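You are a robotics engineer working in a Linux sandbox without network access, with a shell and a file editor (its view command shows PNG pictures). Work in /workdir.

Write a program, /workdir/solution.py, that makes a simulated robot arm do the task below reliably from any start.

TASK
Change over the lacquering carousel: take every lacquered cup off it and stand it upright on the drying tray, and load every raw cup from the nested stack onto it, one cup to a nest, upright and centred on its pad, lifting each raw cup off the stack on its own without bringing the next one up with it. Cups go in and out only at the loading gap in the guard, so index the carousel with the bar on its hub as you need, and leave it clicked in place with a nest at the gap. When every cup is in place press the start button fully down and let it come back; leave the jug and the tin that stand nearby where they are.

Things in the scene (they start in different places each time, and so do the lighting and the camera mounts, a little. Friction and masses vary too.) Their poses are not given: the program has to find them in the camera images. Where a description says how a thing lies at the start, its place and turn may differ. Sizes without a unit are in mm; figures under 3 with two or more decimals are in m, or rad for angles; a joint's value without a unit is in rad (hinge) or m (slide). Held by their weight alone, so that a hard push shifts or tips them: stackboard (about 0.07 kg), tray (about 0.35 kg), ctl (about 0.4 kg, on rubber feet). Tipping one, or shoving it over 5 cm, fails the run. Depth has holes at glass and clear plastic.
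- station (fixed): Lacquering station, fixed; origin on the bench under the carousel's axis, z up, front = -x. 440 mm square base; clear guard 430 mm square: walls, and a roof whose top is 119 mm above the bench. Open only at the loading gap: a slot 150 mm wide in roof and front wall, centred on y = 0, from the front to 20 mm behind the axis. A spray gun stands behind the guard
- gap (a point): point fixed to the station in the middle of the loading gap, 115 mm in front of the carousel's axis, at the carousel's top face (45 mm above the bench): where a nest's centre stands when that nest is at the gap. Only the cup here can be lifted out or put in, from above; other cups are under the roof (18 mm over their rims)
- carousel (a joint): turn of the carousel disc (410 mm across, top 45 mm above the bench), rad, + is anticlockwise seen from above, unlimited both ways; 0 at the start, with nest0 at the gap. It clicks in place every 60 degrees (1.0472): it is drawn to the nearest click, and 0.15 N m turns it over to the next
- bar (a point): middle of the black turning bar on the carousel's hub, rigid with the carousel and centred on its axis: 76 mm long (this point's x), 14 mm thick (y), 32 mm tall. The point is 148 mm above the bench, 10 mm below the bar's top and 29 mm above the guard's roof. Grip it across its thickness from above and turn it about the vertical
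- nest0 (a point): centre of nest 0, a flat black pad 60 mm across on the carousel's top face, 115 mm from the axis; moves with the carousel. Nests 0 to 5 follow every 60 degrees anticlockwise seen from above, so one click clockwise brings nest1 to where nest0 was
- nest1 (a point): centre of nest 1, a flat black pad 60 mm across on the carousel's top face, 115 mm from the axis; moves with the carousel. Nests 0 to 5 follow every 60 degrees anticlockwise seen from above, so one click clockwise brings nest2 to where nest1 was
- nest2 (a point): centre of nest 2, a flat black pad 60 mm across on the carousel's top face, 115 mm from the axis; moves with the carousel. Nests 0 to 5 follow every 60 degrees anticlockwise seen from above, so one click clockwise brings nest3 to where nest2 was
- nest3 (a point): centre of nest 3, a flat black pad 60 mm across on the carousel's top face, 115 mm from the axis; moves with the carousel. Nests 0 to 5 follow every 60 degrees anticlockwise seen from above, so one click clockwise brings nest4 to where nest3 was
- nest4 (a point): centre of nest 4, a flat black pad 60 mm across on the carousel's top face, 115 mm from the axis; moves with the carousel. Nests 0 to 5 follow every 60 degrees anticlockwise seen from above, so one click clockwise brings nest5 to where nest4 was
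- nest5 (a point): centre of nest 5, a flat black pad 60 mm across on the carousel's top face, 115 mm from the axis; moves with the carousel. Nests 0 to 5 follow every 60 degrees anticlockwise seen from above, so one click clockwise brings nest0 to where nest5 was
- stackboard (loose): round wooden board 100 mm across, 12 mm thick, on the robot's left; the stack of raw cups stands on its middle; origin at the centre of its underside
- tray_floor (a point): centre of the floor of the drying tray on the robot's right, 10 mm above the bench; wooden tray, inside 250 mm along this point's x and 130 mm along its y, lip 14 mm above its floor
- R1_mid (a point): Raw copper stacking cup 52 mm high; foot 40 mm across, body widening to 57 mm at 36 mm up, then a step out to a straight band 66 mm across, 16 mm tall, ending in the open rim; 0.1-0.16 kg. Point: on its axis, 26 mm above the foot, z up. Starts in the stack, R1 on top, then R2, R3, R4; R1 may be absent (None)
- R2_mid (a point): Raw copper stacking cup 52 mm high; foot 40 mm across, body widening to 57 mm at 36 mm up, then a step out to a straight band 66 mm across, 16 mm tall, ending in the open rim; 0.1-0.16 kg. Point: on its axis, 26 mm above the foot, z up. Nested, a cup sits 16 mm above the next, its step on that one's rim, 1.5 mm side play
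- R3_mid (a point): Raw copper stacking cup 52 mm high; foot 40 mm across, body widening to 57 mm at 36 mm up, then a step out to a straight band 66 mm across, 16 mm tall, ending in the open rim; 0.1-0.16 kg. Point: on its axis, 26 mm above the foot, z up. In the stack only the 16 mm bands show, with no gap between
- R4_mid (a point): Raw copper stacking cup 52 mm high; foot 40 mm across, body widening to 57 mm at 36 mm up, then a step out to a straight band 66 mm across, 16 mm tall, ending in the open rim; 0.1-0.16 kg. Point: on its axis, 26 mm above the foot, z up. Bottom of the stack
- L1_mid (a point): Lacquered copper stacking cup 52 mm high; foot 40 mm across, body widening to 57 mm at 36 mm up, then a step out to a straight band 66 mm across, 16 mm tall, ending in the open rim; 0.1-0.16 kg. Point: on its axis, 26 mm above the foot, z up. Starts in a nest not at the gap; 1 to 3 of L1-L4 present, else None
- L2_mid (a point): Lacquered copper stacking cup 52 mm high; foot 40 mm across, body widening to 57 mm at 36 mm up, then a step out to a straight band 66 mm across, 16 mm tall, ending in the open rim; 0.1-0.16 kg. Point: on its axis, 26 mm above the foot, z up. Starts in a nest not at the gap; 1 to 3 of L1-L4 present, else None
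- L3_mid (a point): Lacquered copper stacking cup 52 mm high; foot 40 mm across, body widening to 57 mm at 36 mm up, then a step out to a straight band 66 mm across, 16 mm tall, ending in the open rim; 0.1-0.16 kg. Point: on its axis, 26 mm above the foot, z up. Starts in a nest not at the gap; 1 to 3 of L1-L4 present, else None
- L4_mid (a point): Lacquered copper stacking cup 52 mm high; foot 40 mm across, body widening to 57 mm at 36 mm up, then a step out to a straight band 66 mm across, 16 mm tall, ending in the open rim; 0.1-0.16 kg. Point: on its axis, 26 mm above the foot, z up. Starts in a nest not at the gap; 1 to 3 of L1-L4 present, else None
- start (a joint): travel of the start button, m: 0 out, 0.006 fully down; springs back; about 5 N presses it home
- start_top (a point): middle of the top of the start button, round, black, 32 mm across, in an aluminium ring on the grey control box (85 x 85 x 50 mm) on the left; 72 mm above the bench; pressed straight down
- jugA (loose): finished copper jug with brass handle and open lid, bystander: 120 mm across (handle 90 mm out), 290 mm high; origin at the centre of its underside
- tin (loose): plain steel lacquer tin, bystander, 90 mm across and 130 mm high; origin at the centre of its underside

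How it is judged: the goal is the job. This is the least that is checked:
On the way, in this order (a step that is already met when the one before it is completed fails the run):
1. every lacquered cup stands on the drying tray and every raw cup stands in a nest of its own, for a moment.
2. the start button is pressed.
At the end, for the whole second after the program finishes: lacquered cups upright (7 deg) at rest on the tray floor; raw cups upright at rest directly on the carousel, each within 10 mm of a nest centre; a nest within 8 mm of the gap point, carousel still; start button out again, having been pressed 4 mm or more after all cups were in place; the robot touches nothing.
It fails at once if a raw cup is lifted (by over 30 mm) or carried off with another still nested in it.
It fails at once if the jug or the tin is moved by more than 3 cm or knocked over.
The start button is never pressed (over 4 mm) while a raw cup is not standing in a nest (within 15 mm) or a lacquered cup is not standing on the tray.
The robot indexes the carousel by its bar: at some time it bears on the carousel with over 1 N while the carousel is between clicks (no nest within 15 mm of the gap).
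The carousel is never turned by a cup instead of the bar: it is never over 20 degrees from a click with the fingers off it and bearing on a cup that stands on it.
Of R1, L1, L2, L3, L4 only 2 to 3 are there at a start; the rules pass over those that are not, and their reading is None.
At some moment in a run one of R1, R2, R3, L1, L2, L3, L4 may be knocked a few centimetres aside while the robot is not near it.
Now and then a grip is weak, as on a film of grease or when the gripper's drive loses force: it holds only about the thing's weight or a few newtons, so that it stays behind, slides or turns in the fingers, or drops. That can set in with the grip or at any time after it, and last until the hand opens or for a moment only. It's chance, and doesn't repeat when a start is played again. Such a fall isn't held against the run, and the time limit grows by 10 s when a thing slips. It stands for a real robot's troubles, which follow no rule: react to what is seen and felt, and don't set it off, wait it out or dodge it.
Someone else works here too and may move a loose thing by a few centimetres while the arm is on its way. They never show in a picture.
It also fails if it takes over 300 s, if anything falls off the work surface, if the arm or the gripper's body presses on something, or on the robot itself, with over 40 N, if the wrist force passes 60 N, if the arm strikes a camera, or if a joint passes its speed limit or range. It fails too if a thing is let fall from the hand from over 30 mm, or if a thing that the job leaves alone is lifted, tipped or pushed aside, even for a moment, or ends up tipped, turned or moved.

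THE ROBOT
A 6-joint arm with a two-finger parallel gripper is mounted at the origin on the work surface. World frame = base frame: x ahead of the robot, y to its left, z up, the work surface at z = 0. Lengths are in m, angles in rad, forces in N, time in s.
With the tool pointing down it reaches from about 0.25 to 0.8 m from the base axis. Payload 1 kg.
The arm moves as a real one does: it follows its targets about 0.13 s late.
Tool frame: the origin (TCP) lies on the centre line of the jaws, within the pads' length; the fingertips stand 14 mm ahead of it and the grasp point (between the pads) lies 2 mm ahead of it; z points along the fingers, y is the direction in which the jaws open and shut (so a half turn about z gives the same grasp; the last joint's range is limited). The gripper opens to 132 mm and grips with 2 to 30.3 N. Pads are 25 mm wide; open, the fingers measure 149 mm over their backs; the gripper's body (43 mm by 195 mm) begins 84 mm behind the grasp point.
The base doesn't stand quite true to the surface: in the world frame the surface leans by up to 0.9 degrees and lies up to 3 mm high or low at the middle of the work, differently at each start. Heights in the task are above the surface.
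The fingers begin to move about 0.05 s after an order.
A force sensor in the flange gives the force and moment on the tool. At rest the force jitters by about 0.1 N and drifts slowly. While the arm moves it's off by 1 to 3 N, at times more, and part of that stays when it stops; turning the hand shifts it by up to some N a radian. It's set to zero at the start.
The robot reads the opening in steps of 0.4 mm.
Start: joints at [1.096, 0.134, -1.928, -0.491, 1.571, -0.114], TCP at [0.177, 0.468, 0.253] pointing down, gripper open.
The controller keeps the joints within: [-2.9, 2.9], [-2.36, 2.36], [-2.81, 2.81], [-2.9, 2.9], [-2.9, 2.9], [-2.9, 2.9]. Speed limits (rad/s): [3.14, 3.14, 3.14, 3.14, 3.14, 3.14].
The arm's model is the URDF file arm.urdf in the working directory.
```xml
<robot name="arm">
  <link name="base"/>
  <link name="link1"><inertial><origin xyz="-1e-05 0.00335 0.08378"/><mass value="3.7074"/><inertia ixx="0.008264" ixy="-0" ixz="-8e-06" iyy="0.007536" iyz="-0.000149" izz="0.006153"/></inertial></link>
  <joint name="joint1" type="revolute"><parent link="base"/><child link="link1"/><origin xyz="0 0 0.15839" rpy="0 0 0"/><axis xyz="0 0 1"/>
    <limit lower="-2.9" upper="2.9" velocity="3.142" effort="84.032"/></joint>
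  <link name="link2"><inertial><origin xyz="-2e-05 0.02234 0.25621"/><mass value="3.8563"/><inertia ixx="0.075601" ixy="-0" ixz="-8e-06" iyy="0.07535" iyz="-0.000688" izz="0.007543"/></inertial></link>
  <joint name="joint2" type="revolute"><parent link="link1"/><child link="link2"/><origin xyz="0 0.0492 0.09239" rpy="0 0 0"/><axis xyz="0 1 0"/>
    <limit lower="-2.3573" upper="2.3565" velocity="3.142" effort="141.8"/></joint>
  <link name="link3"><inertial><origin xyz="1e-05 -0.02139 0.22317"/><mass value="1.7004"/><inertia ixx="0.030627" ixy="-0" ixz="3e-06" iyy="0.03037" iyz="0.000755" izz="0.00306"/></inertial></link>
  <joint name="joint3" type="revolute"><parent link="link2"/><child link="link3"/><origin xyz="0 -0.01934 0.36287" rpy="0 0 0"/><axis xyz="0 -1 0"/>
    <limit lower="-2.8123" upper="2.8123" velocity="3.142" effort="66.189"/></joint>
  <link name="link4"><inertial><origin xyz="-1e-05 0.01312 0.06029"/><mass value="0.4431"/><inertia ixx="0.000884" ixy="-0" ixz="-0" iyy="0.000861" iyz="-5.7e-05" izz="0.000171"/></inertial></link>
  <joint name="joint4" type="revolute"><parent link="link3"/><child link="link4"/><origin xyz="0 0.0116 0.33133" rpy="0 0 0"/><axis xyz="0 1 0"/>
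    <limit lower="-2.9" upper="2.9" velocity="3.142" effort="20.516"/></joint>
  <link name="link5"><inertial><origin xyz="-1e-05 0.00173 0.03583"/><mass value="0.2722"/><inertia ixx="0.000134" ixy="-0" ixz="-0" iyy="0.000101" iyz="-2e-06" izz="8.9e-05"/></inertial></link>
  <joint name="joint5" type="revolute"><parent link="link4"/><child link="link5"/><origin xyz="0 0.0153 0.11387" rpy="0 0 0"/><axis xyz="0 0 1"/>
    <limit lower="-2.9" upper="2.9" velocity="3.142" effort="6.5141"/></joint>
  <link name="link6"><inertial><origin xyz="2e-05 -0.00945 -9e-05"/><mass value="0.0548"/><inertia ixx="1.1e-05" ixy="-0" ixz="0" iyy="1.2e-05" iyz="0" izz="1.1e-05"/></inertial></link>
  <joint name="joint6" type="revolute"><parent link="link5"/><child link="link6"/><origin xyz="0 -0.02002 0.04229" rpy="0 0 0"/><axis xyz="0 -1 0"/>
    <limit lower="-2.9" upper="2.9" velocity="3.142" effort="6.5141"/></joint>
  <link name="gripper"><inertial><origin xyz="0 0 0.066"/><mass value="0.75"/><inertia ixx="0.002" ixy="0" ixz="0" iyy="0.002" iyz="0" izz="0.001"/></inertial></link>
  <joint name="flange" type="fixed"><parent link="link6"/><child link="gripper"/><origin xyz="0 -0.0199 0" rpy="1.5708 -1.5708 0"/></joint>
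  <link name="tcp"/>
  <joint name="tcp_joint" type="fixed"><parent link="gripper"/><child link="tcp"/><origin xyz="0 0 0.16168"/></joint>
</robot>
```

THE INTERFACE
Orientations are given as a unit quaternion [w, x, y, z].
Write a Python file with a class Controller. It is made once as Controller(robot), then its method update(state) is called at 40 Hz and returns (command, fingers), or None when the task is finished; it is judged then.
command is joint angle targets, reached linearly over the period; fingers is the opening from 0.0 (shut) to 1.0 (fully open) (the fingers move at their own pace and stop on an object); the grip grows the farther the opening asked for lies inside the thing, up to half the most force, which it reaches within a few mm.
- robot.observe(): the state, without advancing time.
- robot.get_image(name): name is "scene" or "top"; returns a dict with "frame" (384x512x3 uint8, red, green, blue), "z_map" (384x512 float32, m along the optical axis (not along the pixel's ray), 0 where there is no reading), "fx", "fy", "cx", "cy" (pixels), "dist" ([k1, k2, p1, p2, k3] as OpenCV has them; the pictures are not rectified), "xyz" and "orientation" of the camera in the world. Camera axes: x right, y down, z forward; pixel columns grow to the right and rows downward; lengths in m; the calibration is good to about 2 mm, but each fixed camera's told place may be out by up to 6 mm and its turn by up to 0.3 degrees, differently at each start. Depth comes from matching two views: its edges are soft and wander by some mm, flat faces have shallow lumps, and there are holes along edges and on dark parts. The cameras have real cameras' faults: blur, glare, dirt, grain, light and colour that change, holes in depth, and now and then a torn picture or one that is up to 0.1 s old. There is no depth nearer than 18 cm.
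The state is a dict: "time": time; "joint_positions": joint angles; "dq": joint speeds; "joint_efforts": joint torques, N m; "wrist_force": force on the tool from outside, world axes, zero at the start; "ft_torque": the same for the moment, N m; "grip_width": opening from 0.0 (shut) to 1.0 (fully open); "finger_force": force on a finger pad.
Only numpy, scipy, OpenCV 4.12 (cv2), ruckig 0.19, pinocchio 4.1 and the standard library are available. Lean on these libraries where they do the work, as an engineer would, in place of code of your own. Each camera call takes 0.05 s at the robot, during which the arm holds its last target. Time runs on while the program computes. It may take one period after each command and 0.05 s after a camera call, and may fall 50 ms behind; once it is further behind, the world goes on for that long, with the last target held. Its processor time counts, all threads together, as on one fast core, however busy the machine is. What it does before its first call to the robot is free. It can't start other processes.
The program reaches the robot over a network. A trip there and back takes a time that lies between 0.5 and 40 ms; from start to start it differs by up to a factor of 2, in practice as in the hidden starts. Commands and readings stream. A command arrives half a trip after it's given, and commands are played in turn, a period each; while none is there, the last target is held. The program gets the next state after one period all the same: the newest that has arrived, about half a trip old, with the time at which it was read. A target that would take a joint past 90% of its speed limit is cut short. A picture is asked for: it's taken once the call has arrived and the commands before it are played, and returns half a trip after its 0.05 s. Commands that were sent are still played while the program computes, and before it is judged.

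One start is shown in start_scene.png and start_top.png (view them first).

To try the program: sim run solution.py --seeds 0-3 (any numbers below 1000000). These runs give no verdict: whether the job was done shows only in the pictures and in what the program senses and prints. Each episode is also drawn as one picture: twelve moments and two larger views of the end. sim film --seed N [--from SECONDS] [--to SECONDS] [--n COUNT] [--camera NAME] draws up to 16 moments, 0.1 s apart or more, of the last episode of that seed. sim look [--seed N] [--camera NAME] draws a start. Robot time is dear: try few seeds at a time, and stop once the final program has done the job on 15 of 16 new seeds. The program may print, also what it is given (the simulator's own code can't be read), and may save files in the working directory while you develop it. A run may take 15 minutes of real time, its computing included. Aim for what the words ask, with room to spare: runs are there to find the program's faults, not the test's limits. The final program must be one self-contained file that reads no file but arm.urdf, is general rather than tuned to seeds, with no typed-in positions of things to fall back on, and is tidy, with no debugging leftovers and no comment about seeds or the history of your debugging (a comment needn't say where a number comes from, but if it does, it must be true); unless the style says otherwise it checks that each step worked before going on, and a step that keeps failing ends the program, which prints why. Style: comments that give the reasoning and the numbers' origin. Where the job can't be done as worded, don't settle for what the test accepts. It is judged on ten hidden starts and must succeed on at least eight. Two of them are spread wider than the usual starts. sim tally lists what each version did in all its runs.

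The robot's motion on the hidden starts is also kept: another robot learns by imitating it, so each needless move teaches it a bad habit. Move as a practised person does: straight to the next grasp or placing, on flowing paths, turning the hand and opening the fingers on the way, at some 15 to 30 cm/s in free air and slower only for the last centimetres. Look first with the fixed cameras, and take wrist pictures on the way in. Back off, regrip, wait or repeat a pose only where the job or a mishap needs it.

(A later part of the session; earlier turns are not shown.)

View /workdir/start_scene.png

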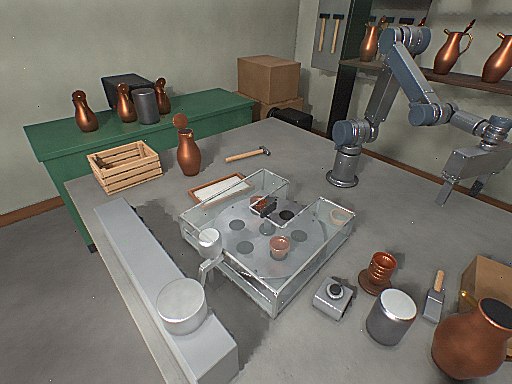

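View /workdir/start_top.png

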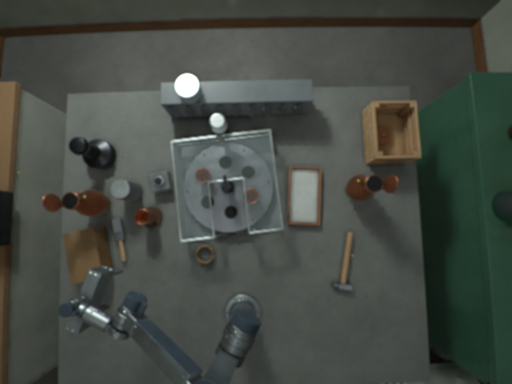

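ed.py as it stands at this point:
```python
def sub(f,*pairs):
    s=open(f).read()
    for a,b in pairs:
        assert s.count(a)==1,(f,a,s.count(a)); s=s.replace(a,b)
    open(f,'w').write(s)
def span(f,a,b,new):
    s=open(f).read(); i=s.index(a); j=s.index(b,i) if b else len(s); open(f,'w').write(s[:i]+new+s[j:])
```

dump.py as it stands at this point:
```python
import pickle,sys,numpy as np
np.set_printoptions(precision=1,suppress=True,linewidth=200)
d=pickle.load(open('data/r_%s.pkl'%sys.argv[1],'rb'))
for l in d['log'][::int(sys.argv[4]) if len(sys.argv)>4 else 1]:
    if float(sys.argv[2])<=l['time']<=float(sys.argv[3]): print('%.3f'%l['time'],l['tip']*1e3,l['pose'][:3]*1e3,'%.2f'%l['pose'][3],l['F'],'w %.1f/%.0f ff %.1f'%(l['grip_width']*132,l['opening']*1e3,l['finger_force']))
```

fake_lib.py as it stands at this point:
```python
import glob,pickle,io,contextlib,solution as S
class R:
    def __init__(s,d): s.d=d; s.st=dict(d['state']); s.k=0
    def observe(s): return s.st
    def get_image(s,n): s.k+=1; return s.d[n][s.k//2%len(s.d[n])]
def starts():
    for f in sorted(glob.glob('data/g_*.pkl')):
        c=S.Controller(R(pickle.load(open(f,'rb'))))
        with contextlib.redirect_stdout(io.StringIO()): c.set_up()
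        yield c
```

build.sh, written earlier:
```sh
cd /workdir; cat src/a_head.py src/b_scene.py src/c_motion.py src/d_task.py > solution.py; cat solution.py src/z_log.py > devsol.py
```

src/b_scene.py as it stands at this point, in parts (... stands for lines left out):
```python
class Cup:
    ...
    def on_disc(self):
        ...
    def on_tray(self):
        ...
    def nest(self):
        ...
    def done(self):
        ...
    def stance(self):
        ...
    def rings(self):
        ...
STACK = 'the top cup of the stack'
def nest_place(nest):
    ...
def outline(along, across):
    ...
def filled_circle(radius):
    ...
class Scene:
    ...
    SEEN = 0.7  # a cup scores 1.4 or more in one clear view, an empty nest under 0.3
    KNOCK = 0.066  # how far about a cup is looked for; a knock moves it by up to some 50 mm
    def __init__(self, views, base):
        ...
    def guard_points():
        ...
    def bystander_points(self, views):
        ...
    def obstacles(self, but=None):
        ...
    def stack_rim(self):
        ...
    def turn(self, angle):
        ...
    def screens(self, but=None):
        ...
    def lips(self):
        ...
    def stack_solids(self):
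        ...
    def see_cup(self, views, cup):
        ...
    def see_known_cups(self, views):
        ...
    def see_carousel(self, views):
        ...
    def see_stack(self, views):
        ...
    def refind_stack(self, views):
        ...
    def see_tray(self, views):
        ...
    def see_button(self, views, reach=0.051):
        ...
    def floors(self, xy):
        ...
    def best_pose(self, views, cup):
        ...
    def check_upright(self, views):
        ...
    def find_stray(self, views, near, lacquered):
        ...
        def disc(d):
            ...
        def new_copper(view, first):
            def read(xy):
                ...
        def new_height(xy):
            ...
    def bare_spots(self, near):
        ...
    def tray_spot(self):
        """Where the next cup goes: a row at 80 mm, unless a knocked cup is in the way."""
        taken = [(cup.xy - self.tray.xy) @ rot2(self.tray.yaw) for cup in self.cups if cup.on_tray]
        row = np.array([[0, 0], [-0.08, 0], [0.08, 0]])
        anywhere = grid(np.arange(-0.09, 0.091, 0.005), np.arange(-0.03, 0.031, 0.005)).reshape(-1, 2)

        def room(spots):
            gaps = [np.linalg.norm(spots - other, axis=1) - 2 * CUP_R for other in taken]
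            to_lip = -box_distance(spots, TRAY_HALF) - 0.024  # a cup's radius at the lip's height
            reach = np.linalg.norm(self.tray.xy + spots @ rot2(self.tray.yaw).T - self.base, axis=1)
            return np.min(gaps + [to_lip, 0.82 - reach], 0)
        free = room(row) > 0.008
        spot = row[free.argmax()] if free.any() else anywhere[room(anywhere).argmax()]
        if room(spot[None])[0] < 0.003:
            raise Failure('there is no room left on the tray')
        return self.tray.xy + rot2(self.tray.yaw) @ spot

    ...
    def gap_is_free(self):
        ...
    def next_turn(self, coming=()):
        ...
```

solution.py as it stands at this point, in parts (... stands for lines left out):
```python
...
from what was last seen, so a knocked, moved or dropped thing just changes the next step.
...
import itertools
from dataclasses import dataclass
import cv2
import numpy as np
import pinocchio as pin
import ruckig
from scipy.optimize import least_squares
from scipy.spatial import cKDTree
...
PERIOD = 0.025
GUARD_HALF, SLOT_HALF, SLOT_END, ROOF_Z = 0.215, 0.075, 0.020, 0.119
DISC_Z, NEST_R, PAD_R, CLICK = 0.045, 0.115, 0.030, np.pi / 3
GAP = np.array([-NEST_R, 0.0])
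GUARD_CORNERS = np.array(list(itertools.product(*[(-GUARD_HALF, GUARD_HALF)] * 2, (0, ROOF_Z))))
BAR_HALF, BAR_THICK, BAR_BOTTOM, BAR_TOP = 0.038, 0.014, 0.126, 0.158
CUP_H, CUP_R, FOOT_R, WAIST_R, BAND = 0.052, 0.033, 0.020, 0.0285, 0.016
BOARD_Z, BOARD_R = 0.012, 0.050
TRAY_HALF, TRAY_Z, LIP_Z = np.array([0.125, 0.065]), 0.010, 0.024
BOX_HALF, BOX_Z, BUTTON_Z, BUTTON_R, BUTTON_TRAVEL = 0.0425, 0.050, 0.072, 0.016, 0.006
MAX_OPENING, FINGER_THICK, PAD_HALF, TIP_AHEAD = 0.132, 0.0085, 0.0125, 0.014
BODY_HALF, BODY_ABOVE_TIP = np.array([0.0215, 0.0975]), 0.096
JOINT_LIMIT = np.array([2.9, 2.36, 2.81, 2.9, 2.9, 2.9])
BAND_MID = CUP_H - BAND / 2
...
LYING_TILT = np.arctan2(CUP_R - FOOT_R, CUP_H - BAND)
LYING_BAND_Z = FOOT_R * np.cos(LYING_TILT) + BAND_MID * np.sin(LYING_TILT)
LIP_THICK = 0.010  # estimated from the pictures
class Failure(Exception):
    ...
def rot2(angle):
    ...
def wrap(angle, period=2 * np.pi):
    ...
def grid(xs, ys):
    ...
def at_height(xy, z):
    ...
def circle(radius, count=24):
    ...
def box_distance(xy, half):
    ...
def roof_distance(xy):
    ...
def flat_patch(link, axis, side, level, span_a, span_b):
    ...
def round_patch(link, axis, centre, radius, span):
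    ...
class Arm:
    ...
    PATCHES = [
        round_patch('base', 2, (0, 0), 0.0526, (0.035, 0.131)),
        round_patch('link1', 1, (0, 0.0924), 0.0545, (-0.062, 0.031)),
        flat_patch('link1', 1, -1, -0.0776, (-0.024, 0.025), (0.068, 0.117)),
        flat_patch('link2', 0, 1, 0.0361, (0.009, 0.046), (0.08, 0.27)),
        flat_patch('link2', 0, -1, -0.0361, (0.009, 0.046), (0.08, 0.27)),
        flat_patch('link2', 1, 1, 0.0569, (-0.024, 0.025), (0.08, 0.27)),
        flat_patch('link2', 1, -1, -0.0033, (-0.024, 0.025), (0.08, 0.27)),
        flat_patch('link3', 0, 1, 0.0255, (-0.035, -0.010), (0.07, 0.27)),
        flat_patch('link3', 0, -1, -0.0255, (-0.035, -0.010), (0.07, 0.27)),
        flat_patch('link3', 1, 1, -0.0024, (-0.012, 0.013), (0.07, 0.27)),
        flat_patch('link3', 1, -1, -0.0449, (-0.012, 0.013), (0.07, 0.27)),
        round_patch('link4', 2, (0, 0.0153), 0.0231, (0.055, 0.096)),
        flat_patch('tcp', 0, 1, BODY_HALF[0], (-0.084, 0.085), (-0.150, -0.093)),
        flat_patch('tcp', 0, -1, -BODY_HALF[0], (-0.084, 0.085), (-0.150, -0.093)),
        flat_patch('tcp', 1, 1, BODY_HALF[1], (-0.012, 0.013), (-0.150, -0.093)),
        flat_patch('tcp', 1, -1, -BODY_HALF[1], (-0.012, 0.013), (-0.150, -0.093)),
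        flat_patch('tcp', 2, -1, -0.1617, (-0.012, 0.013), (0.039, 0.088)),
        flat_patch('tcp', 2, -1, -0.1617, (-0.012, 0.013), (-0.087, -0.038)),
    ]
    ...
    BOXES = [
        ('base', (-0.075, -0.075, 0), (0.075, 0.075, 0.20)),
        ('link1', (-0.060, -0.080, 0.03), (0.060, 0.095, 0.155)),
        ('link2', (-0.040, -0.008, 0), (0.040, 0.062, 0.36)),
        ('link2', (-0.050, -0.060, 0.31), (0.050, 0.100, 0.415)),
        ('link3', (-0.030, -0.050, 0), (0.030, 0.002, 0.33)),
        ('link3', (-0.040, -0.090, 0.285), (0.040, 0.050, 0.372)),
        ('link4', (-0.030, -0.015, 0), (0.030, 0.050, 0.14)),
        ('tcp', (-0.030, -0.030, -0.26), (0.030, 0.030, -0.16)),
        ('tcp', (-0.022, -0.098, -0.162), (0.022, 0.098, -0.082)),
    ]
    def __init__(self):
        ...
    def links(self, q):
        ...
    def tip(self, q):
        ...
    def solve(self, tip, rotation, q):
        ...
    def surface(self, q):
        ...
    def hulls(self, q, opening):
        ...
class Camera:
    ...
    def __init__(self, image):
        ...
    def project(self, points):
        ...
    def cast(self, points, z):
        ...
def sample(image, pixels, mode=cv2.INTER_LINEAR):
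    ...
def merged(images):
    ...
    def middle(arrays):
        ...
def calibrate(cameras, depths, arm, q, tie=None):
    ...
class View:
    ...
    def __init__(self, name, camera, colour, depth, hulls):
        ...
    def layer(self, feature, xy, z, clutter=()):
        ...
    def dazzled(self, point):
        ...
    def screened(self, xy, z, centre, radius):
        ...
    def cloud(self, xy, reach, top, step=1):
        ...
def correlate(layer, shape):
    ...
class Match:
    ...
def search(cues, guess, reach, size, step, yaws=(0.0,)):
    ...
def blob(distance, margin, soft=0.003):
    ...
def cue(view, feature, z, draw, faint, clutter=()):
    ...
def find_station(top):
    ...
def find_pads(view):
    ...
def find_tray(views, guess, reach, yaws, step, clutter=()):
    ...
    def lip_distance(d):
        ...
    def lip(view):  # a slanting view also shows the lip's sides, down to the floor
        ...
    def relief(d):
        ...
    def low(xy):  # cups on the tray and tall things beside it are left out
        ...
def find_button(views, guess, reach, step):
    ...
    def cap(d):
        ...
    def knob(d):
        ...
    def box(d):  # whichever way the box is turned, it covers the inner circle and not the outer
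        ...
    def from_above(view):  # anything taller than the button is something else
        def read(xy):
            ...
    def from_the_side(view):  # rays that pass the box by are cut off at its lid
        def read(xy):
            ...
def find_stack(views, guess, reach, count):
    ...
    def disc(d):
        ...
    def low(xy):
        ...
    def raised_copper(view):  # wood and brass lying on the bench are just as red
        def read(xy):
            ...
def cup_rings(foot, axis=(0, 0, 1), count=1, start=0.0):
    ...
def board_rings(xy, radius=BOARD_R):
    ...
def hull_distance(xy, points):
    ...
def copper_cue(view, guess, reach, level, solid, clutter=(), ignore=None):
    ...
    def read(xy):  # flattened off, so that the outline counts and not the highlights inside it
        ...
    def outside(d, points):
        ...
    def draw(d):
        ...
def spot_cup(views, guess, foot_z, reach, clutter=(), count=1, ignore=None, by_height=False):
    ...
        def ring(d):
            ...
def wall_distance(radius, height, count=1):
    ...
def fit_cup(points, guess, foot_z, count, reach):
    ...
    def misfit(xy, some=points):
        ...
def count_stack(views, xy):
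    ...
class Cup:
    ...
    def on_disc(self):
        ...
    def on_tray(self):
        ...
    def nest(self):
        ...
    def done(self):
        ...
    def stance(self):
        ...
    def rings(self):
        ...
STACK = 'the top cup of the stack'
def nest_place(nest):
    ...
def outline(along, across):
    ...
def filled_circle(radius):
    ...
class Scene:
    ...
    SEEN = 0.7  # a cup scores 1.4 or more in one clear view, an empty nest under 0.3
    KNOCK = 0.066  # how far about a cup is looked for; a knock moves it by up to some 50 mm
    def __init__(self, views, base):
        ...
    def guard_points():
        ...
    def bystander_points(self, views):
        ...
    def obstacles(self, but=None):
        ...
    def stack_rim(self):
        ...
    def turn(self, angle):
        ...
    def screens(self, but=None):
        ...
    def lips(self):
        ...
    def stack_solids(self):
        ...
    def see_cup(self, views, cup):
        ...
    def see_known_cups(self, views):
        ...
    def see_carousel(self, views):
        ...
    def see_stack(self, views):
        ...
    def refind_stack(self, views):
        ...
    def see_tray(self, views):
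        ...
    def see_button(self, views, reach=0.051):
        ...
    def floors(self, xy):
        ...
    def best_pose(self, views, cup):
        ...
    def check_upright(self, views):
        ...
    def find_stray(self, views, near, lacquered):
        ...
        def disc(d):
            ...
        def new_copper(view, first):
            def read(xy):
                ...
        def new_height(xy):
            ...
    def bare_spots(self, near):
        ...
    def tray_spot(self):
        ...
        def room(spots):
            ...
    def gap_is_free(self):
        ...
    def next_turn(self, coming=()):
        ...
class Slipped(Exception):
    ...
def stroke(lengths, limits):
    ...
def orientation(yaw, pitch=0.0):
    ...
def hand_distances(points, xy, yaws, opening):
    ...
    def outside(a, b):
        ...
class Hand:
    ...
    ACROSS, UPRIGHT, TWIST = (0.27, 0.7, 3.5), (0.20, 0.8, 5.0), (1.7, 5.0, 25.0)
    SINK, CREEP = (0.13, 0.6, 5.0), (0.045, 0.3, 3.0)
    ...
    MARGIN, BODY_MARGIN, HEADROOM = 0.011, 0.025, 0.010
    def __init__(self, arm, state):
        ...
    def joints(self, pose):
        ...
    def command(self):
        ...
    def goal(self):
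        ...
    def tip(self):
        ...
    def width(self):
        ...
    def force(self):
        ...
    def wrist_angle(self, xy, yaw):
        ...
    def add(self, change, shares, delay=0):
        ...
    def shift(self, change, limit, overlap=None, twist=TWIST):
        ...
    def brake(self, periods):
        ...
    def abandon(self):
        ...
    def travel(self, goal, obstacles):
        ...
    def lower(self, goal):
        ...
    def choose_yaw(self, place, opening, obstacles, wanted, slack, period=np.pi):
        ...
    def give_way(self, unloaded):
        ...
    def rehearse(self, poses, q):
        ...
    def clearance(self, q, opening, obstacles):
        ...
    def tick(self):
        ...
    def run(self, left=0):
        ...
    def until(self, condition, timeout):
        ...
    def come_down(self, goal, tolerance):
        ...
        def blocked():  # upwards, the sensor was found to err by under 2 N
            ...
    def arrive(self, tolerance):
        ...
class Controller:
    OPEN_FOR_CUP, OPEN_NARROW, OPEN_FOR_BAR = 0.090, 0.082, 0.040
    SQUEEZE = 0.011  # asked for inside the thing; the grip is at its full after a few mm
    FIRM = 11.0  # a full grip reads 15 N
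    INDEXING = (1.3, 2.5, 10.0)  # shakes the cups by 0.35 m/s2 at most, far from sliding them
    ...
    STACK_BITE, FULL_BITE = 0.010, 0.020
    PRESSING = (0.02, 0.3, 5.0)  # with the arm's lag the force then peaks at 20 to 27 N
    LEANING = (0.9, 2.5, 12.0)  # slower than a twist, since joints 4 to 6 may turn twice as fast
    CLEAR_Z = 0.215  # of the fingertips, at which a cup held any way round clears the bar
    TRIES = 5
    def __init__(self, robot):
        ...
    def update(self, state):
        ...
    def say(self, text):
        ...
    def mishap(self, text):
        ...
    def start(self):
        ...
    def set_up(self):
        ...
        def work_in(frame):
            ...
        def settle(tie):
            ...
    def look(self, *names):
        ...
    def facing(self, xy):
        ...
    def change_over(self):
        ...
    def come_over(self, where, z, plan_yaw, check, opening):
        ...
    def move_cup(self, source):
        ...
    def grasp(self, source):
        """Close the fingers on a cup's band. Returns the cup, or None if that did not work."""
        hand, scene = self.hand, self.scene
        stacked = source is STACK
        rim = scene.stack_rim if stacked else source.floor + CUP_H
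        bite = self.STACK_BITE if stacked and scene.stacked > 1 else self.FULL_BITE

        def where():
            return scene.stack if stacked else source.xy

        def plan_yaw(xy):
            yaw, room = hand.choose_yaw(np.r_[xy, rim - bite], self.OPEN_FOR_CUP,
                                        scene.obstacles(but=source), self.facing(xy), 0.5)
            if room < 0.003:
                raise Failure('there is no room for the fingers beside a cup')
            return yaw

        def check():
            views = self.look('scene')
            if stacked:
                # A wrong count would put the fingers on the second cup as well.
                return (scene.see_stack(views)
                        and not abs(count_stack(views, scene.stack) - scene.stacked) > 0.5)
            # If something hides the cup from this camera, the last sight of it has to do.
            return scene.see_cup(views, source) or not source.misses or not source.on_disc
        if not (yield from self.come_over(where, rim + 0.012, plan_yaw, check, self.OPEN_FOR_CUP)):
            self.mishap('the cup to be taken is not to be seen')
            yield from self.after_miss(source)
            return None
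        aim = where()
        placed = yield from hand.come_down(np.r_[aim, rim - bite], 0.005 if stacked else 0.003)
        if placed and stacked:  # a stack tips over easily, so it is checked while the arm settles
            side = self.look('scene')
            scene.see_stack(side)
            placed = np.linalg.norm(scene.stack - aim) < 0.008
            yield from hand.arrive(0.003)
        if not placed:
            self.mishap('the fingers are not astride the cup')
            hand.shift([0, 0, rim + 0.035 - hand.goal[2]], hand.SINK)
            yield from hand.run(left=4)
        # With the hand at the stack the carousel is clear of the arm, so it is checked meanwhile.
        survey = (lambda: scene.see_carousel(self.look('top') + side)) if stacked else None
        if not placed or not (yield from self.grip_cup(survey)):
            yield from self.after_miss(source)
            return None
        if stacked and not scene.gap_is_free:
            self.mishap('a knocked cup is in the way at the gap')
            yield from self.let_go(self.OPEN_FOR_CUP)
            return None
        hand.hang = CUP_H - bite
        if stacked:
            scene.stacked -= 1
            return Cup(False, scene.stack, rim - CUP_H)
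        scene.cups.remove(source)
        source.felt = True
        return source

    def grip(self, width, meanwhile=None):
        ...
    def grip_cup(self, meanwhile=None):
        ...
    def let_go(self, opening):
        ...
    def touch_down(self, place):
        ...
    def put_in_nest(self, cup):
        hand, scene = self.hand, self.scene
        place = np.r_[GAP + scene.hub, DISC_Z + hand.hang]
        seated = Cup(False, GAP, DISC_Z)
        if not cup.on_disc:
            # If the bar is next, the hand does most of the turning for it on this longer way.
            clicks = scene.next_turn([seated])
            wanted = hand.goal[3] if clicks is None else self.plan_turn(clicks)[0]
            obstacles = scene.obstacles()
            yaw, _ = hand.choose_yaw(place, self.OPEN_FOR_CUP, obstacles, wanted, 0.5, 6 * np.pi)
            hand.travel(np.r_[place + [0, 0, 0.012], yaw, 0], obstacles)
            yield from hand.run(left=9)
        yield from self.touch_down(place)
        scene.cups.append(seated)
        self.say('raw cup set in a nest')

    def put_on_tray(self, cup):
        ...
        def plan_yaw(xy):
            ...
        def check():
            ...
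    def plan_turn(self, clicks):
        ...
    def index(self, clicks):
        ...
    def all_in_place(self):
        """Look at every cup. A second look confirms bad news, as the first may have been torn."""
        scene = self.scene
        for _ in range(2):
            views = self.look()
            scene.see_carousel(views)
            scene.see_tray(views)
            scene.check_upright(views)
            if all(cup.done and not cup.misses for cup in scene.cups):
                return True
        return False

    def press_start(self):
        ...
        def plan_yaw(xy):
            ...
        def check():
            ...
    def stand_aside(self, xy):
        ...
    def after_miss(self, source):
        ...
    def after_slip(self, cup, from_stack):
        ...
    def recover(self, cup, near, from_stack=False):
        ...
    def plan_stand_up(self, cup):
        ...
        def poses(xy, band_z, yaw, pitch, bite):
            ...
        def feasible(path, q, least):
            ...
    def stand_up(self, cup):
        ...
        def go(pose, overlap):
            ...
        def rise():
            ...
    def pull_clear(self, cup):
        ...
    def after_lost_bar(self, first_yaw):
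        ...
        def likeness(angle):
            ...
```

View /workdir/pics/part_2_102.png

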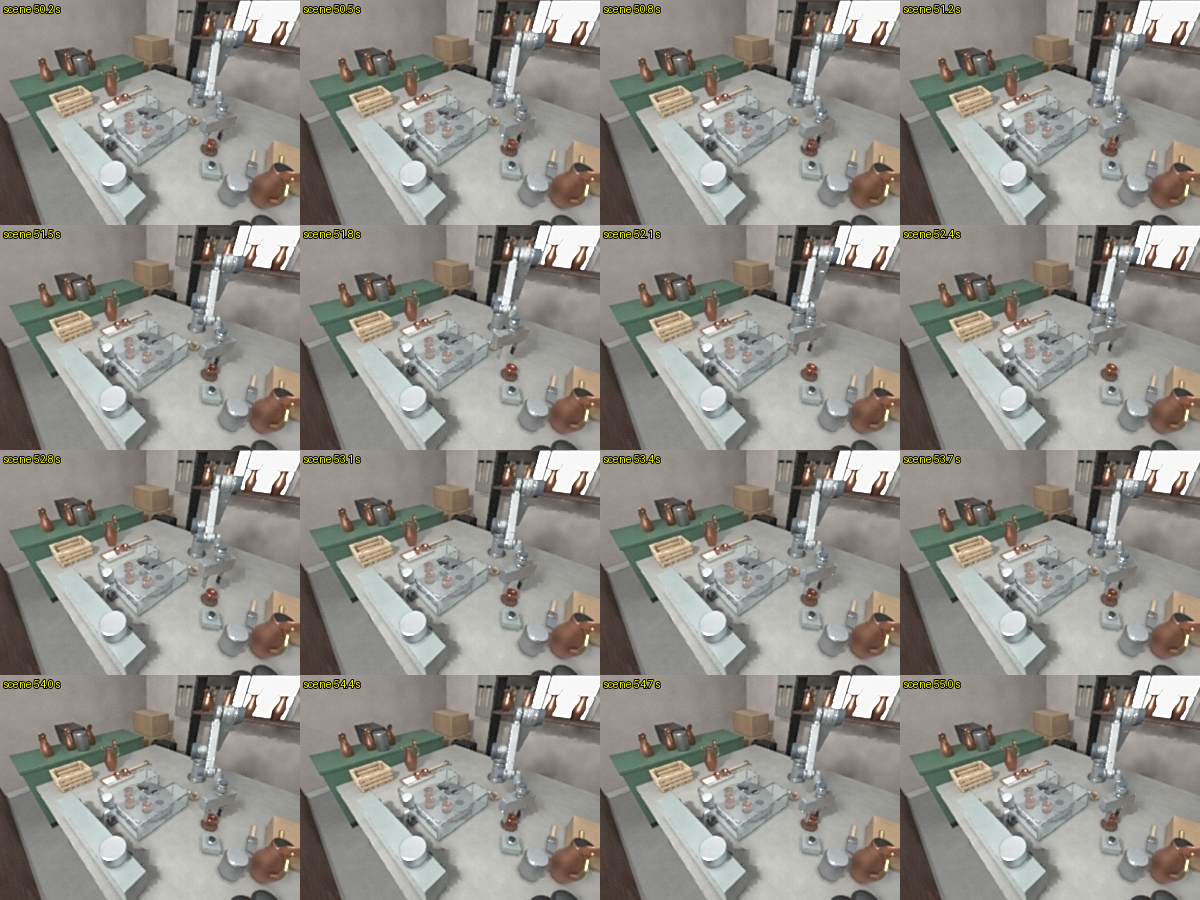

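```bash
cd /workdir && python3 - <<'E'
from ed import *
sub('src/d_task.py',("""        hand, scene = self.hand, self.scene
        yield from self.stand_aside(near)""","""        scene = self.scene
        yield from self.stand_aside(near)"""))
E
sh build.sh; python3 -m pyflakes solution.py; sim run devsol.py --seeds 102 | tail -16; sim run solution.py --seeds 200-203
```

```text
      10.7 s  carousel turned by -1 clicks
      14.7 s  a cup slipped out of the fingers
      19.9 s  raw cup set in a nest
      23.7 s  carousel turned by -1 clicks
      28.3 s  the thing under the hand has moved
      30.4 s  lacquered cup set on the tray
      38.4 s  raw cup set in a nest
      42.9 s  carousel turned by -2 clicks
      48.8 s  lacquered cup set on the tray
      56.6 s  raw cup set in a nest
      61.6 s  start button pressed
      61.6 s  finished
    tag 192d240a
    cups [(False, [53.3, -99.5], 0.045, 0, [-4.2, 0.1]), (False, [111.4, 0.1], 0.045, 0, [-3.6, 0.1]), (True, [-36.7, -396.3], 0.01, 0, False), (False, [55.9, 101.2], 0.045, 0, [-1.6, 1.6]), (True, [-114.7, -396.3], 0.01, 0, False), (False, [-117.7, -0.2], 0.045, 0, [-2.7, -0.2])]
seed 102 drawn, picture: /workdir/pics/film_55_102.png
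1 run
seed 200: ran (56.53 s, 1.43 s of it while the program computed)
  peaks (forces smoothed over 0.04 s; joint_speed as a share of its limit): {'wrist_N': 22.98, 'joint_speed': 0.49}
  printed:
       0.3 s  4 raw cups, 2 lacquered
       6.6 s  raw cup set in a nest
      10.2 s  carousel turned by 1 clicks
      16.1 s  lacquered cup set on the tray
      23.5 s  raw cup set in a nest
      27.3 s  carousel turned by 1 clicks
      33.0 s  lacquered cup set on the tray
      40.3 s  raw cup set in a nest
      44.1 s  carousel turned by 1 clicks
      50.4 s  raw cup set in a nest
      55.0 s  start button pressed
      55.0 s  finished
seed 201: ran (57.5 s, 1.48 s of it while the program computed)
  peaks (forces smoothed over 0.04 s; joint_speed as a share of its limit): {'wrist_N': 28.97, 'joint_speed': 0.41}; upsets: ['R3 knocked at 11.5 s']
  printed:
       0.4 s  4 raw cups, 2 lacquered
       6.9 s  raw cup set in a nest
      10.6 s  carousel turned by 1 clicks
      16.4 s  lacquered cup set on the tray
      23.7 s  raw cup set in a nest
      28.2 s  carousel turned by -2 clicks
      34.2 s  raw cup set in a nest
      37.9 s  carousel turned by -1 clicks
      43.7 s  lacquered cup set on the tray
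      51.1 s  raw cup set in a nest
      55.9 s  start button pressed
      55.9 s  finished
seed 202: ran (56.63 s, 1.03 s of it while the program computed)
  peaks (forces smoothed over 0.04 s; joint_speed as a share of its limit): {'wrist_N': 27.01, 'joint_speed': 0.59}; upsets: ['R2 knocked at 36.0 s']
  printed:
       0.3 s  3 raw cups, 2 lacquered
       6.6 s  raw cup set in a nest
      10.3 s  carousel turned by -1 clicks
      16.1 s  lacquered cup set on the tray
      24.1 s  raw cup set in a nest
      27.9 s  carousel turned by -1 clicks
      33.7 s  lacquered cup set on the tray
      41.6 s  raw cup set in a nest
      46.2 s  carousel turned by 2 clicks
      50.2 s  raw cup set in a nest
      55.1 s  start button pressed
      55.1 s  finished
seed 203: ran (53.12 s, 1.18 s of it while the program computed)
  peaks (forces smoothed over 0.04 s; joint_speed as a share of its limit): {'wrist_N': 24.24, 'joint_speed': 0.5}; upsets: ['tray was moved 23 mm at 15.0 s', 'L4 knocked at 18.6 s']
  printed:
       0.3 s  3 raw cups, 3 lacquered
       7.0 s  raw cup set in a nest
      10.6 s  carousel turned by 1 clicks
      15.3 s  the thing under the hand has moved
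      17.4 s  lacquered cup set on the tray
      25.6 s  raw cup set in a nest
      30.1 s  carousel turned by -2 clicks
      34.8 s  the thing under the hand has moved
      37.6 s  lacquered cup set on the tray
      45.7 s  raw cup set in a nest
      49.5 s  carousel turned by -1 clicks
    stopped: there is no room left on the tray
seed 200 drawn, picture: /workdir/pics/film_59_200.png
seed 201 drawn, picture: /workdir/pics/film_59_201.png
seed 202 drawn, picture: /workdir/pics/film_59_202.png
seed 203 drawn, picture: /workdir/pics/film_59_203.png
4 run
```

```bash
cd /workdir && export OMP_NUM_THREADS=1; python3 dump.py 192d240a 13.7 15.0 1
```

View /workdir/pics/film_59_203.png

```text
13.717 [-169.9  410.    94.9] [-169.3  409.3   89.1] -0.17 [0.4 0.5 0.2] w 90.0/90 ff 0.0
13.742 [-169.8  410.    94.2] [-169.3  409.3   88.2] -0.17 [-0.1  0.2 -0.1] w 90.0/90 ff 0.0
13.767 [-169.7  410.    93.4] [-169.3  409.3   87.4] -0.17 [-0.   0.4  0.8] w 90.0/90 ff 0.0
13.792 [-169.7  410.1   92.5] [-169.3  409.3   86.9] -0.17 [0.2 0.3 0.2] w 90.0/90 ff 0.0
13.817 [-169.7  410.1   91.6] [-169.3  409.3   86.4] -0.17 [0.3 0.3 0.6] w 90.0/90 ff 0.0
13.842 [-169.7  410.    90.6] [-169.3  409.3   86.2] -0.17 [ 0.   0.1 -0. ] w 90.0/90 ff 0.0
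13.933 [-170.   409.8   87.4] [-169.3  409.3   86.1] -0.17 [0.8 0.5 0.4] w 90.0/90 ff 0.0
13.958 [-170.1  409.7   86.8] [-169.3  409.3   86. ] -0.17 [0.3 0.3 0.1] w 90.0/90 ff 0.0
13.983 [-170.1  409.7   86.4] [-169.3  409.3   86. ] -0.17 [0.5 0.5 0.3] w 90.0/90 ff 0.0
14.008 [-170.1  409.7   86.2] [-169.3  409.3   86. ] -0.17 [0.7 0.4 0.2] w 90.0/55 ff 0.0
14.033 [-170.   409.7   86.1] [-169.3  409.3   86. ] -0.17 [0.5 0.4 0.1] w 90.0/55 ff 0.0
14.175 [-169.8  409.9   86.2] [-169.3  409.3   86. ] -0.17 [0.4 0.4 0. ] w 73.4/55 ff 0.0
14.200 [-169.8  409.9   86.2] [-169.3  409.3   86. ] -0.17 [0.4 0.7 0.2] w 67.4/55 ff 0.0
14.225 [-169.7  409.9   86.2] [-169.3  409.3   86. ] -0.17 [-0.2  1.3  1.5] w 63.1/55 ff 14.8
14.250 [-169.7  409.9   86.2] [-169.3  409.3   86.1] -0.17 [ 0.6  1.1 -0.1] w 62.7/55 ff 15.2
14.275 [-169.7  409.9   86.2] [-169.3  409.3   86.3] -0.17 [ 0.4  1.2 -0.2] w 62.7/55 ff 15.1
14.300 [-169.7  409.9   86.2] [-169.3  409.3   86.8] -0.17 [ 0.5  0.9 -0.6] w 62.7/55 ff 15.1
14.325 [-169.7  409.9   86.2] [-169.3  409.3   87.6] -0.17 [ 0.6  1.4 -0.3] w 62.7/55 ff 15.1
14.350 [-169.7  409.9   86.2] [-169.3  409.3   88.8] -0.17 [ 0.1  1.2 -0.4] w 62.7/55 ff 15.1
14.375 [-169.7  409.8   86.2] [-169.3  409.3   90.4] -0.17 [ 0.4  1.5 -0.3] w 62.7/55 ff 15.1
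14.400 [-169.6  409.8   86.2] [-169.3  409.3   92.5] -0.17 [ 0.2  1.7 -0.4] w 62.7/55 ff 15.2
14.425 [-169.5  409.7   86.2] [-169.3  409.3   95.1] -0.17 [0.6 1.2 0. ] w 62.7/55 ff 8.5
14.450 [-169.6  409.6   86.2] [-169.3  409.3   98.2] -0.17 [0.8 1.7 1.1] w 62.7/55 ff 5.5
14.475 [-169.9  409.2   86. ] [-169.3  409.3  101.8] -0.17 [0.8 1.5 0. ] w 62.7/55 ff 4.7
14.500 [-170.5  408.7   86.2] [-169.3  409.3  105.8] -0.17 [ 1.6  1.8 -0.3] w 63.1/55 ff 4.5
14.525 [-171.   408.2   86.9] [-169.3  409.3  110.2] -0.17 [ 1.2  1.7 -1.3] w 63.1/55 ff 4.4
14.550 [-171.6  407.7   88.3] [-169.3  409.2  114.8] -0.17 [ 0.8  1.5 -1.4] w 63.1/55 ff 4.4
14.575 [-172.1  407.3   90.3] [-169.3  409.   119.6] -0.17 [ 1.   1.2 -1.6] w 62.7/55 ff 4.4
14.600 [-172.5  407.    93. ] [-169.3  408.7  124.6] -0.18 [ 1.   1.3 -1.4] w 62.7/55 ff 4.3
14.625 [-172.6  406.9   96.4] [-169.2  408.2  129.5] -0.18 [ 0.5  0.8 -0.9] w 59.9/55 ff 0.3
14.650 [-172.6  406.8  100.3] [-169.1  407.4  134.5] -0.18 [ 0.4  0.9 -0.5] w 57.9/90 ff 0.0
14.675 [-172.5  406.8  104.6] [-169.   406.4  139.1] -0.18 [ 0.2  0.7 -1.3] w 56.7/90 ff 0.0
14.700 [-172.3  406.8  109.2] [-168.8  405.1  143.4] -0.18 [-0.1  0.4 -0.6] w 55.9/90 ff 0.0
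14.725 [-172.1  406.7  114. ] [-168.6  403.6  147.4] -0.18 [-0.5  0.9 -0.5] w 56.7/90 ff 0.0
14.750 [-171.8  406.5  119. ] [-168.4  401.9  150.9] -0.18 [-0.6  0.8  0.3] w 59.9/90 ff 0.0
14.775 [-171.5  406.1  124.1] [-168.1  400.   154. ] -0.18 [-0.1  0.7  0.7] w 64.2/90 ff 0.0
14.800 [-171.2  405.5  129.1] [-167.9  398.1  156.6] -0.18 [0.6 0.9 0.8] w 69.0/90 ff 0.0
14.825 [-170.9  404.7  133.9] [-167.6  396.2  158.8] -0.19 [0.4 0.5 0.6] w 74.6/90 ff 0.0
14.850 [-170.5  403.7  138.4] [-167.4  394.3  160.4] -0.19 [0.7 0.4 0.7] w 80.1/90 ff 0.0
14.875 [-170.2  402.4  142.6] [-167.2  392.6  161.7] -0.19 [-0.   0.7  0.3] w 84.1/90 ff 0.0
14.900 [-169.9  400.9  146.4] [-167.   391.   162.6] -0.19 [-0.6  0.   0.3] w 86.5/90 ff 0.0
14.925 [-169.6  399.3  149.7] [-166.8  389.6  163.1] -0.19 [-0.4 -0.2 -0.4] w 88.0/90 ff 0.0
14.950 [-169.1  397.7  152.7] [-166.6  388.4  163.4] -0.19 [-0.1 -0.3 -0.6] w 88.8/90 ff 0.0
14.975 [-168.5  396.1  155.4] [-166.5  387.6  163.6] -0.19 [ 0.3  0.3 -0.2] w 89.2/90 ff 0.0
15.000 [-167.7  394.7  157.8] [-166.5  387.2  163.6] -0.19 [ 0.6  0.5 -0.5] w 89.6/90 ff 0.0
```

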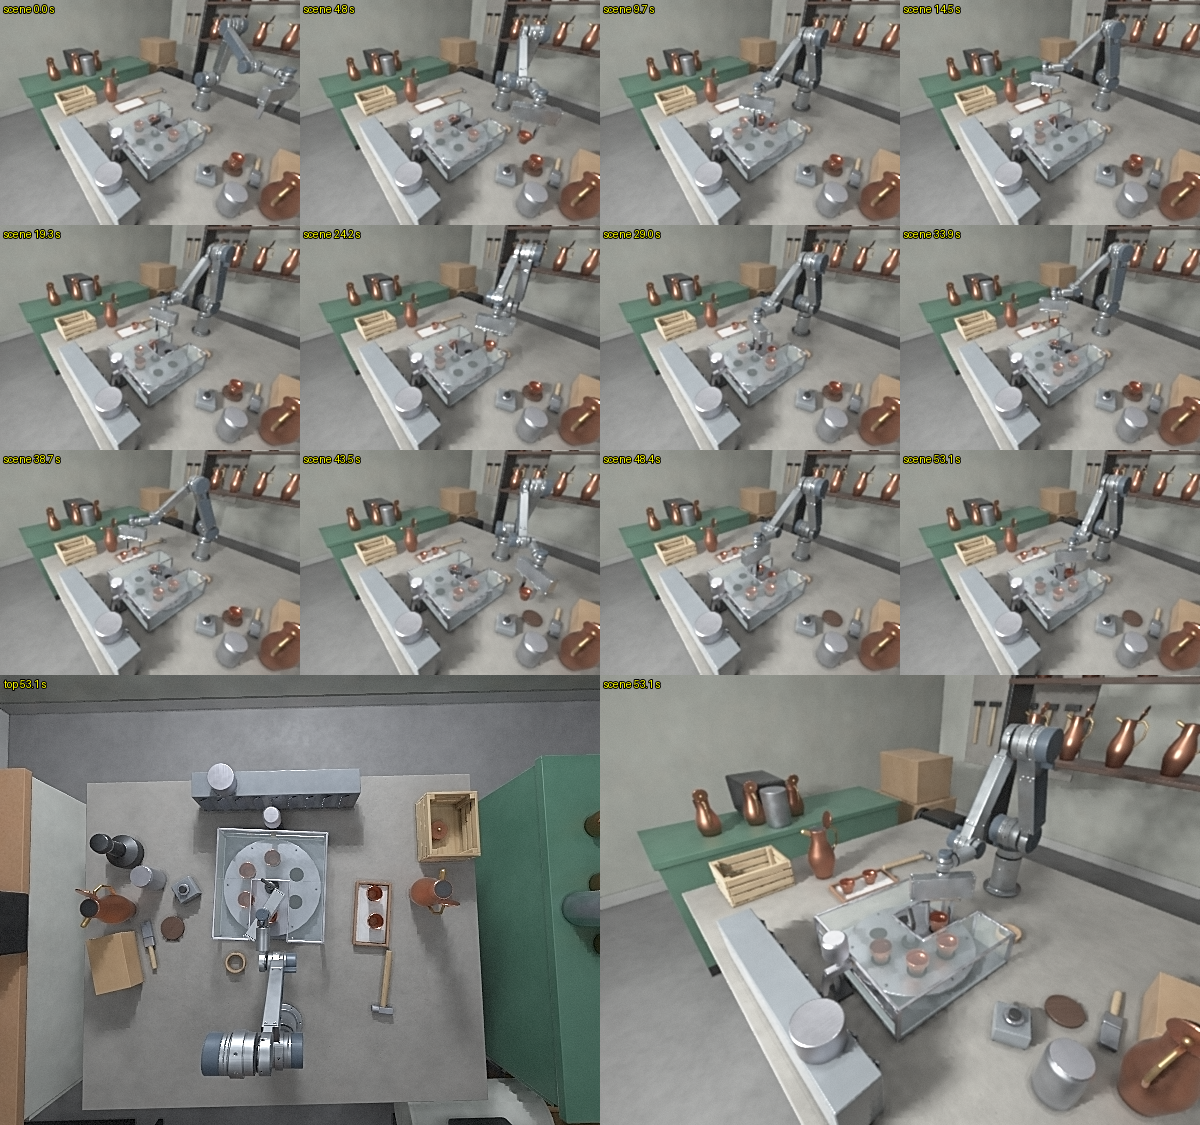

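```bash
cd /workdir && export OMP_NUM_THREADS=1; python3 - <<'E'
from solution import *
A=grid(np.arange(-0.1,0.1001,0.0025),np.arange(-0.04,0.0401,0.0025)).reshape(-1,2); lip=-box_distance(A,TRAY_HALF)-.024
def worst(row):
    w=[]
    for i in (0,1):
        for r in (.02,.03,.04,.05,.06):
            m=1
            for d in circle(r,72):
                c=np.array(row[:2],float)/1e3; c[i]=np.clip(c[i]+d,-TRAY_HALF+.024,TRAY_HALF-.024)
                m=min(m,np.min([np.linalg.norm(A-k,axis=1)-.066 for k in c]+[lip],0).max())
            w.append(m*1e3)
    return np.reshape(w,(2,-1)).min(0).round(1)
for row in ([(0,0),(-80,0)],[(-85,0),(85,0)],[(-85,-15),(85,-15)],[(-88,-12),(88,-12)],[(-88,-20),(88,-20)],[(-90,0),(90,0)]): print(row,worst(row))
E
```

```text
[(0, 0), (-80, 0)] [10.2  6.   3.5  6.7 10.2]
[(-85, 0), (85, 0)] [13.5 10.2  6.7  3.5  8.5]
[(-85, -15), (85, -15)] [16.1 13.5 10.6  6.7  7.3]
[(-88, -12), (88, -12)] [17.9 13.6 11.   7.8  6.1]
[(-88, -20), (88, -20)] [19.9 16.3 13.5 10.6  7.8]
[(-90, 0), (90, 0)] [17.1 13.5 10.2  6.7  6. ]
```

```bash
cd /workdir && python3 - <<'E'
from ed import *
sub('src/b_scene.py',
('''"""Where the next cup goes: a row at 80 mm, unless a knocked cup is in the way."""''',
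'''"""Where the next cup goes: in a row a little to one side, the ends first. However either of
        those two is then knocked, by up to 60 mm, the third still fits with over 6 mm to spare."""'''),
("row = np.array([[0, 0], [-0.08, 0], [0.08, 0]])","row = np.array([[-0.088, 0.020], [0.088, 0.020], [0, 0.020]])"),
("anywhere = grid(np.arange(-0.09, 0.091, 0.005), np.arange(-0.03, 0.031, 0.005)).reshape(-1, 2)","anywhere = grid(np.linspace(-0.1, 0.1, 81), np.linspace(-0.04, 0.04, 33)).reshape(-1, 2)"))
E
sh build.sh; sim run devsol.py --seeds 203
```

```text
seed 203: ran (61.08 s, 1.23 s of it while the program computed)
  peaks (forces smoothed over 0.04 s; joint_speed as a share of its limit): {'wrist_N': 23.59, 'joint_speed': 0.5}; upsets: ['tray was moved 23 mm at 14.6 s', 'L4 knocked at 18.0 s']
  printed:
       0.3 s  3 raw cups, 3 lacquered
       6.5 s  raw cup set in a nest
      10.1 s  carousel turned by 1 clicks
      14.8 s  the thing under the hand has moved
      16.9 s  lacquered cup set on the tray
      25.0 s  raw cup set in a nest
      29.5 s  carousel turned by -2 clicks
      35.7 s  lacquered cup set on the tray
      43.7 s  raw cup set in a nest
      47.5 s  carousel turned by -1 clicks
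      53.4 s  lacquered cup set on the tray
      59.4 s  start button pressed
      59.4 s  finished
    tag 1a9ece6f
    cups [(False, [59.3, 98.6], 0.045, 0, [1.8, -1.0]), (True, [-195.4, -408.7], 0.01, 0, False), (False, [113.2, 0.8], 0.045, 0, [-1.8, 0.8]), (True, [-2.8, -409.8], 0.01, 0, False), (False, [-58.2, 98.4], 0.045, 0, [-0.7, -1.2]), (True, [-89.2, -408.2], 0.01, 0, False)]
seed 203 drawn, picture: /workdir/pics/film_60_203.png
1 run
```

```bash
cd /workdir && export OMP_NUM_THREADS=1; python3 - <<'E'
from fake_lib import *
from solution import *
c=next(starts()); h=c.hand; b=c.scene.base
def go(p):
    h.travel(np.r_[p,0,0],c.scene.obstacles()); Q=[]
    while len(h.steps): Q.append(h.command()[0])
    return (np.abs(np.diff(Q,axis=0)).max(0)/.025).round(2)
go([-.115,0,.08]); h.hang=.032
for r in (.78,.80,.812,.818):
    print(r,go(np.r_[b+r*rot2(-.55)[:,0],.1]),go([-.115,0,.08]))
E
sim run solution.py --seeds 300-303
```

```text
0.78 [0.41 0.82 1.44 0.79 0.   0.41] [0.41 0.82 1.44 0.79 0.   0.41]
0.8 [0.4  0.75 1.36 0.79 0.   0.4 ] [0.4  0.75 1.36 0.79 0.   0.4 ]
0.812 [0.4  0.81 1.5  0.79 0.   0.4 ] [0.4  0.81 1.5  0.79 0.   0.4 ]
0.818 [0.4  0.86 1.5  0.79 0.   0.4 ] [0.4  0.86 1.5  0.79 0.   0.4 ]
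seed 300: ran (35.58 s, 1.08 s of it while the program computed)
  peaks (forces smoothed over 0.04 s; joint_speed as a share of its limit): {'wrist_N': 14.94, 'joint_speed': 0.43}; upsets: ['tray was moved 15 mm at 14.8 s']
  printed:
       0.4 s  4 raw cups, 2 lacquered
       7.2 s  raw cup set in a nest
      10.8 s  carousel turned by 1 clicks
      15.2 s  the thing under the hand has moved
      17.2 s  lacquered cup set on the tray
      24.6 s  raw cup set in a nest
      29.1 s  carousel turned by -2 clicks
    stopped: the tray is not to be seen
seed 301: ran (49.5 s, 0.76 s of it while the program computed)
  peaks (forces smoothed over 0.04 s; joint_speed as a share of its limit): {'wrist_N': 28.5, 'joint_speed': 0.69}; upsets: ['tray was moved 23 mm at 13.6 s']
  printed:
       0.3 s  4 raw cups, 1 lacquered
       6.3 s  raw cup set in a nest
      10.0 s  carousel turned by -1 clicks
      14.2 s  the thing under the hand has moved
      16.3 s  lacquered cup set on the tray
      23.5 s  raw cup set in a nest
      27.2 s  carousel turned by -1 clicks
      33.6 s  raw cup set in a nest
      37.3 s  carousel turned by -1 clicks
      43.4 s  raw cup set in a nest
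      48.0 s  start button pressed
      48.0 s  finished
seed 302: ran (60.09 s, 1.05 s of it while the program computed)
  peaks (forces smoothed over 0.04 s; joint_speed as a share of its limit): {'wrist_N': 25.4, 'joint_speed': 0.42}; upsets: ['tray was moved 35 mm at 14.6 s']
  printed:
       0.4 s  3 raw cups, 3 lacquered
       7.1 s  raw cup set in a nest
      10.8 s  carousel turned by 1 clicks
      15.3 s  the thing under the hand has moved
      17.5 s  lacquered cup set on the tray
      25.1 s  raw cup set in a nest
      28.8 s  carousel turned by 1 clicks
      34.7 s  lacquered cup set on the tray
      42.0 s  raw cup set in a nest
      46.6 s  carousel turned by 2 clicks
      52.3 s  lacquered cup set on the tray
      58.5 s  start button pressed
      58.5 s  finished
seed 303: ran (44.11 s, 0.91 s of it while the program computed)
  peaks (forces smoothed over 0.04 s; joint_speed as a share of its limit): {'wrist_N': 29.99, 'joint_speed': 0.41}
  printed:
       0.3 s  4 raw cups, 2 lacquered
       6.5 s  raw cup set in a nest
      10.2 s  carousel turned by 1 clicks
      16.0 s  lacquered cup set on the tray
      23.2 s  raw cup set in a nest
      27.8 s  carousel turned by -2 clicks
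      34.0 s  raw cup set in a nest
      37.7 s  carousel turned by -1 clicks
    stopped: the tray is not to be seen
seed 300 drawn, picture: /workdir/pics/film_64_300.png
seed 301 drawn, picture: /workdir/pics/film_64_301.png
seed 302 drawn, picture: /workdir/pics/film_64_302.png
seed 303 drawn, picture: /workdir/pics/film_64_303.png
4 run
```

```bash
cd /workdir && export OMP_NUM_THREADS=1 OPENBLAS_NUM_THREADS=1; sim run devsol.py --seeds 303 | tail -6; sim run devsol.py --seeds 300 | tail -6
```

```text
      38.2 s  carousel turned by -1 clicks
    stopped: the tray is not to be seen
    tag 1a8c9cd5
    cups [(False, [59.0, 98.5], 0.045, 0, [1.5, -1.0]), (True, [-285.0, -337.9], 0.01, 0, False), (False, [115.1, -0.0], 0.045, 0, [0.1, -0.0]), (False, [-57.5, 99.6], 0.045, 0, [-0.0, -0.0])]
seed 303 drawn, picture: /workdir/pics/film_65_303.png
1 run
      28.8 s  carousel turned by -2 clicks
    stopped: the tray is not to be seen
    tag 1a049b5a
    cups [(False, [-54.2, 100.3], 0.045, 0, [3.3, 0.7]), (True, [-109.0, -341.4], 0.01, 0, False), (False, [57.5, 99.6], 0.045, 0, [-0.0, 0.0])]
seed 300 drawn, picture: /workdir/pics/film_66_300.png
1 run
```

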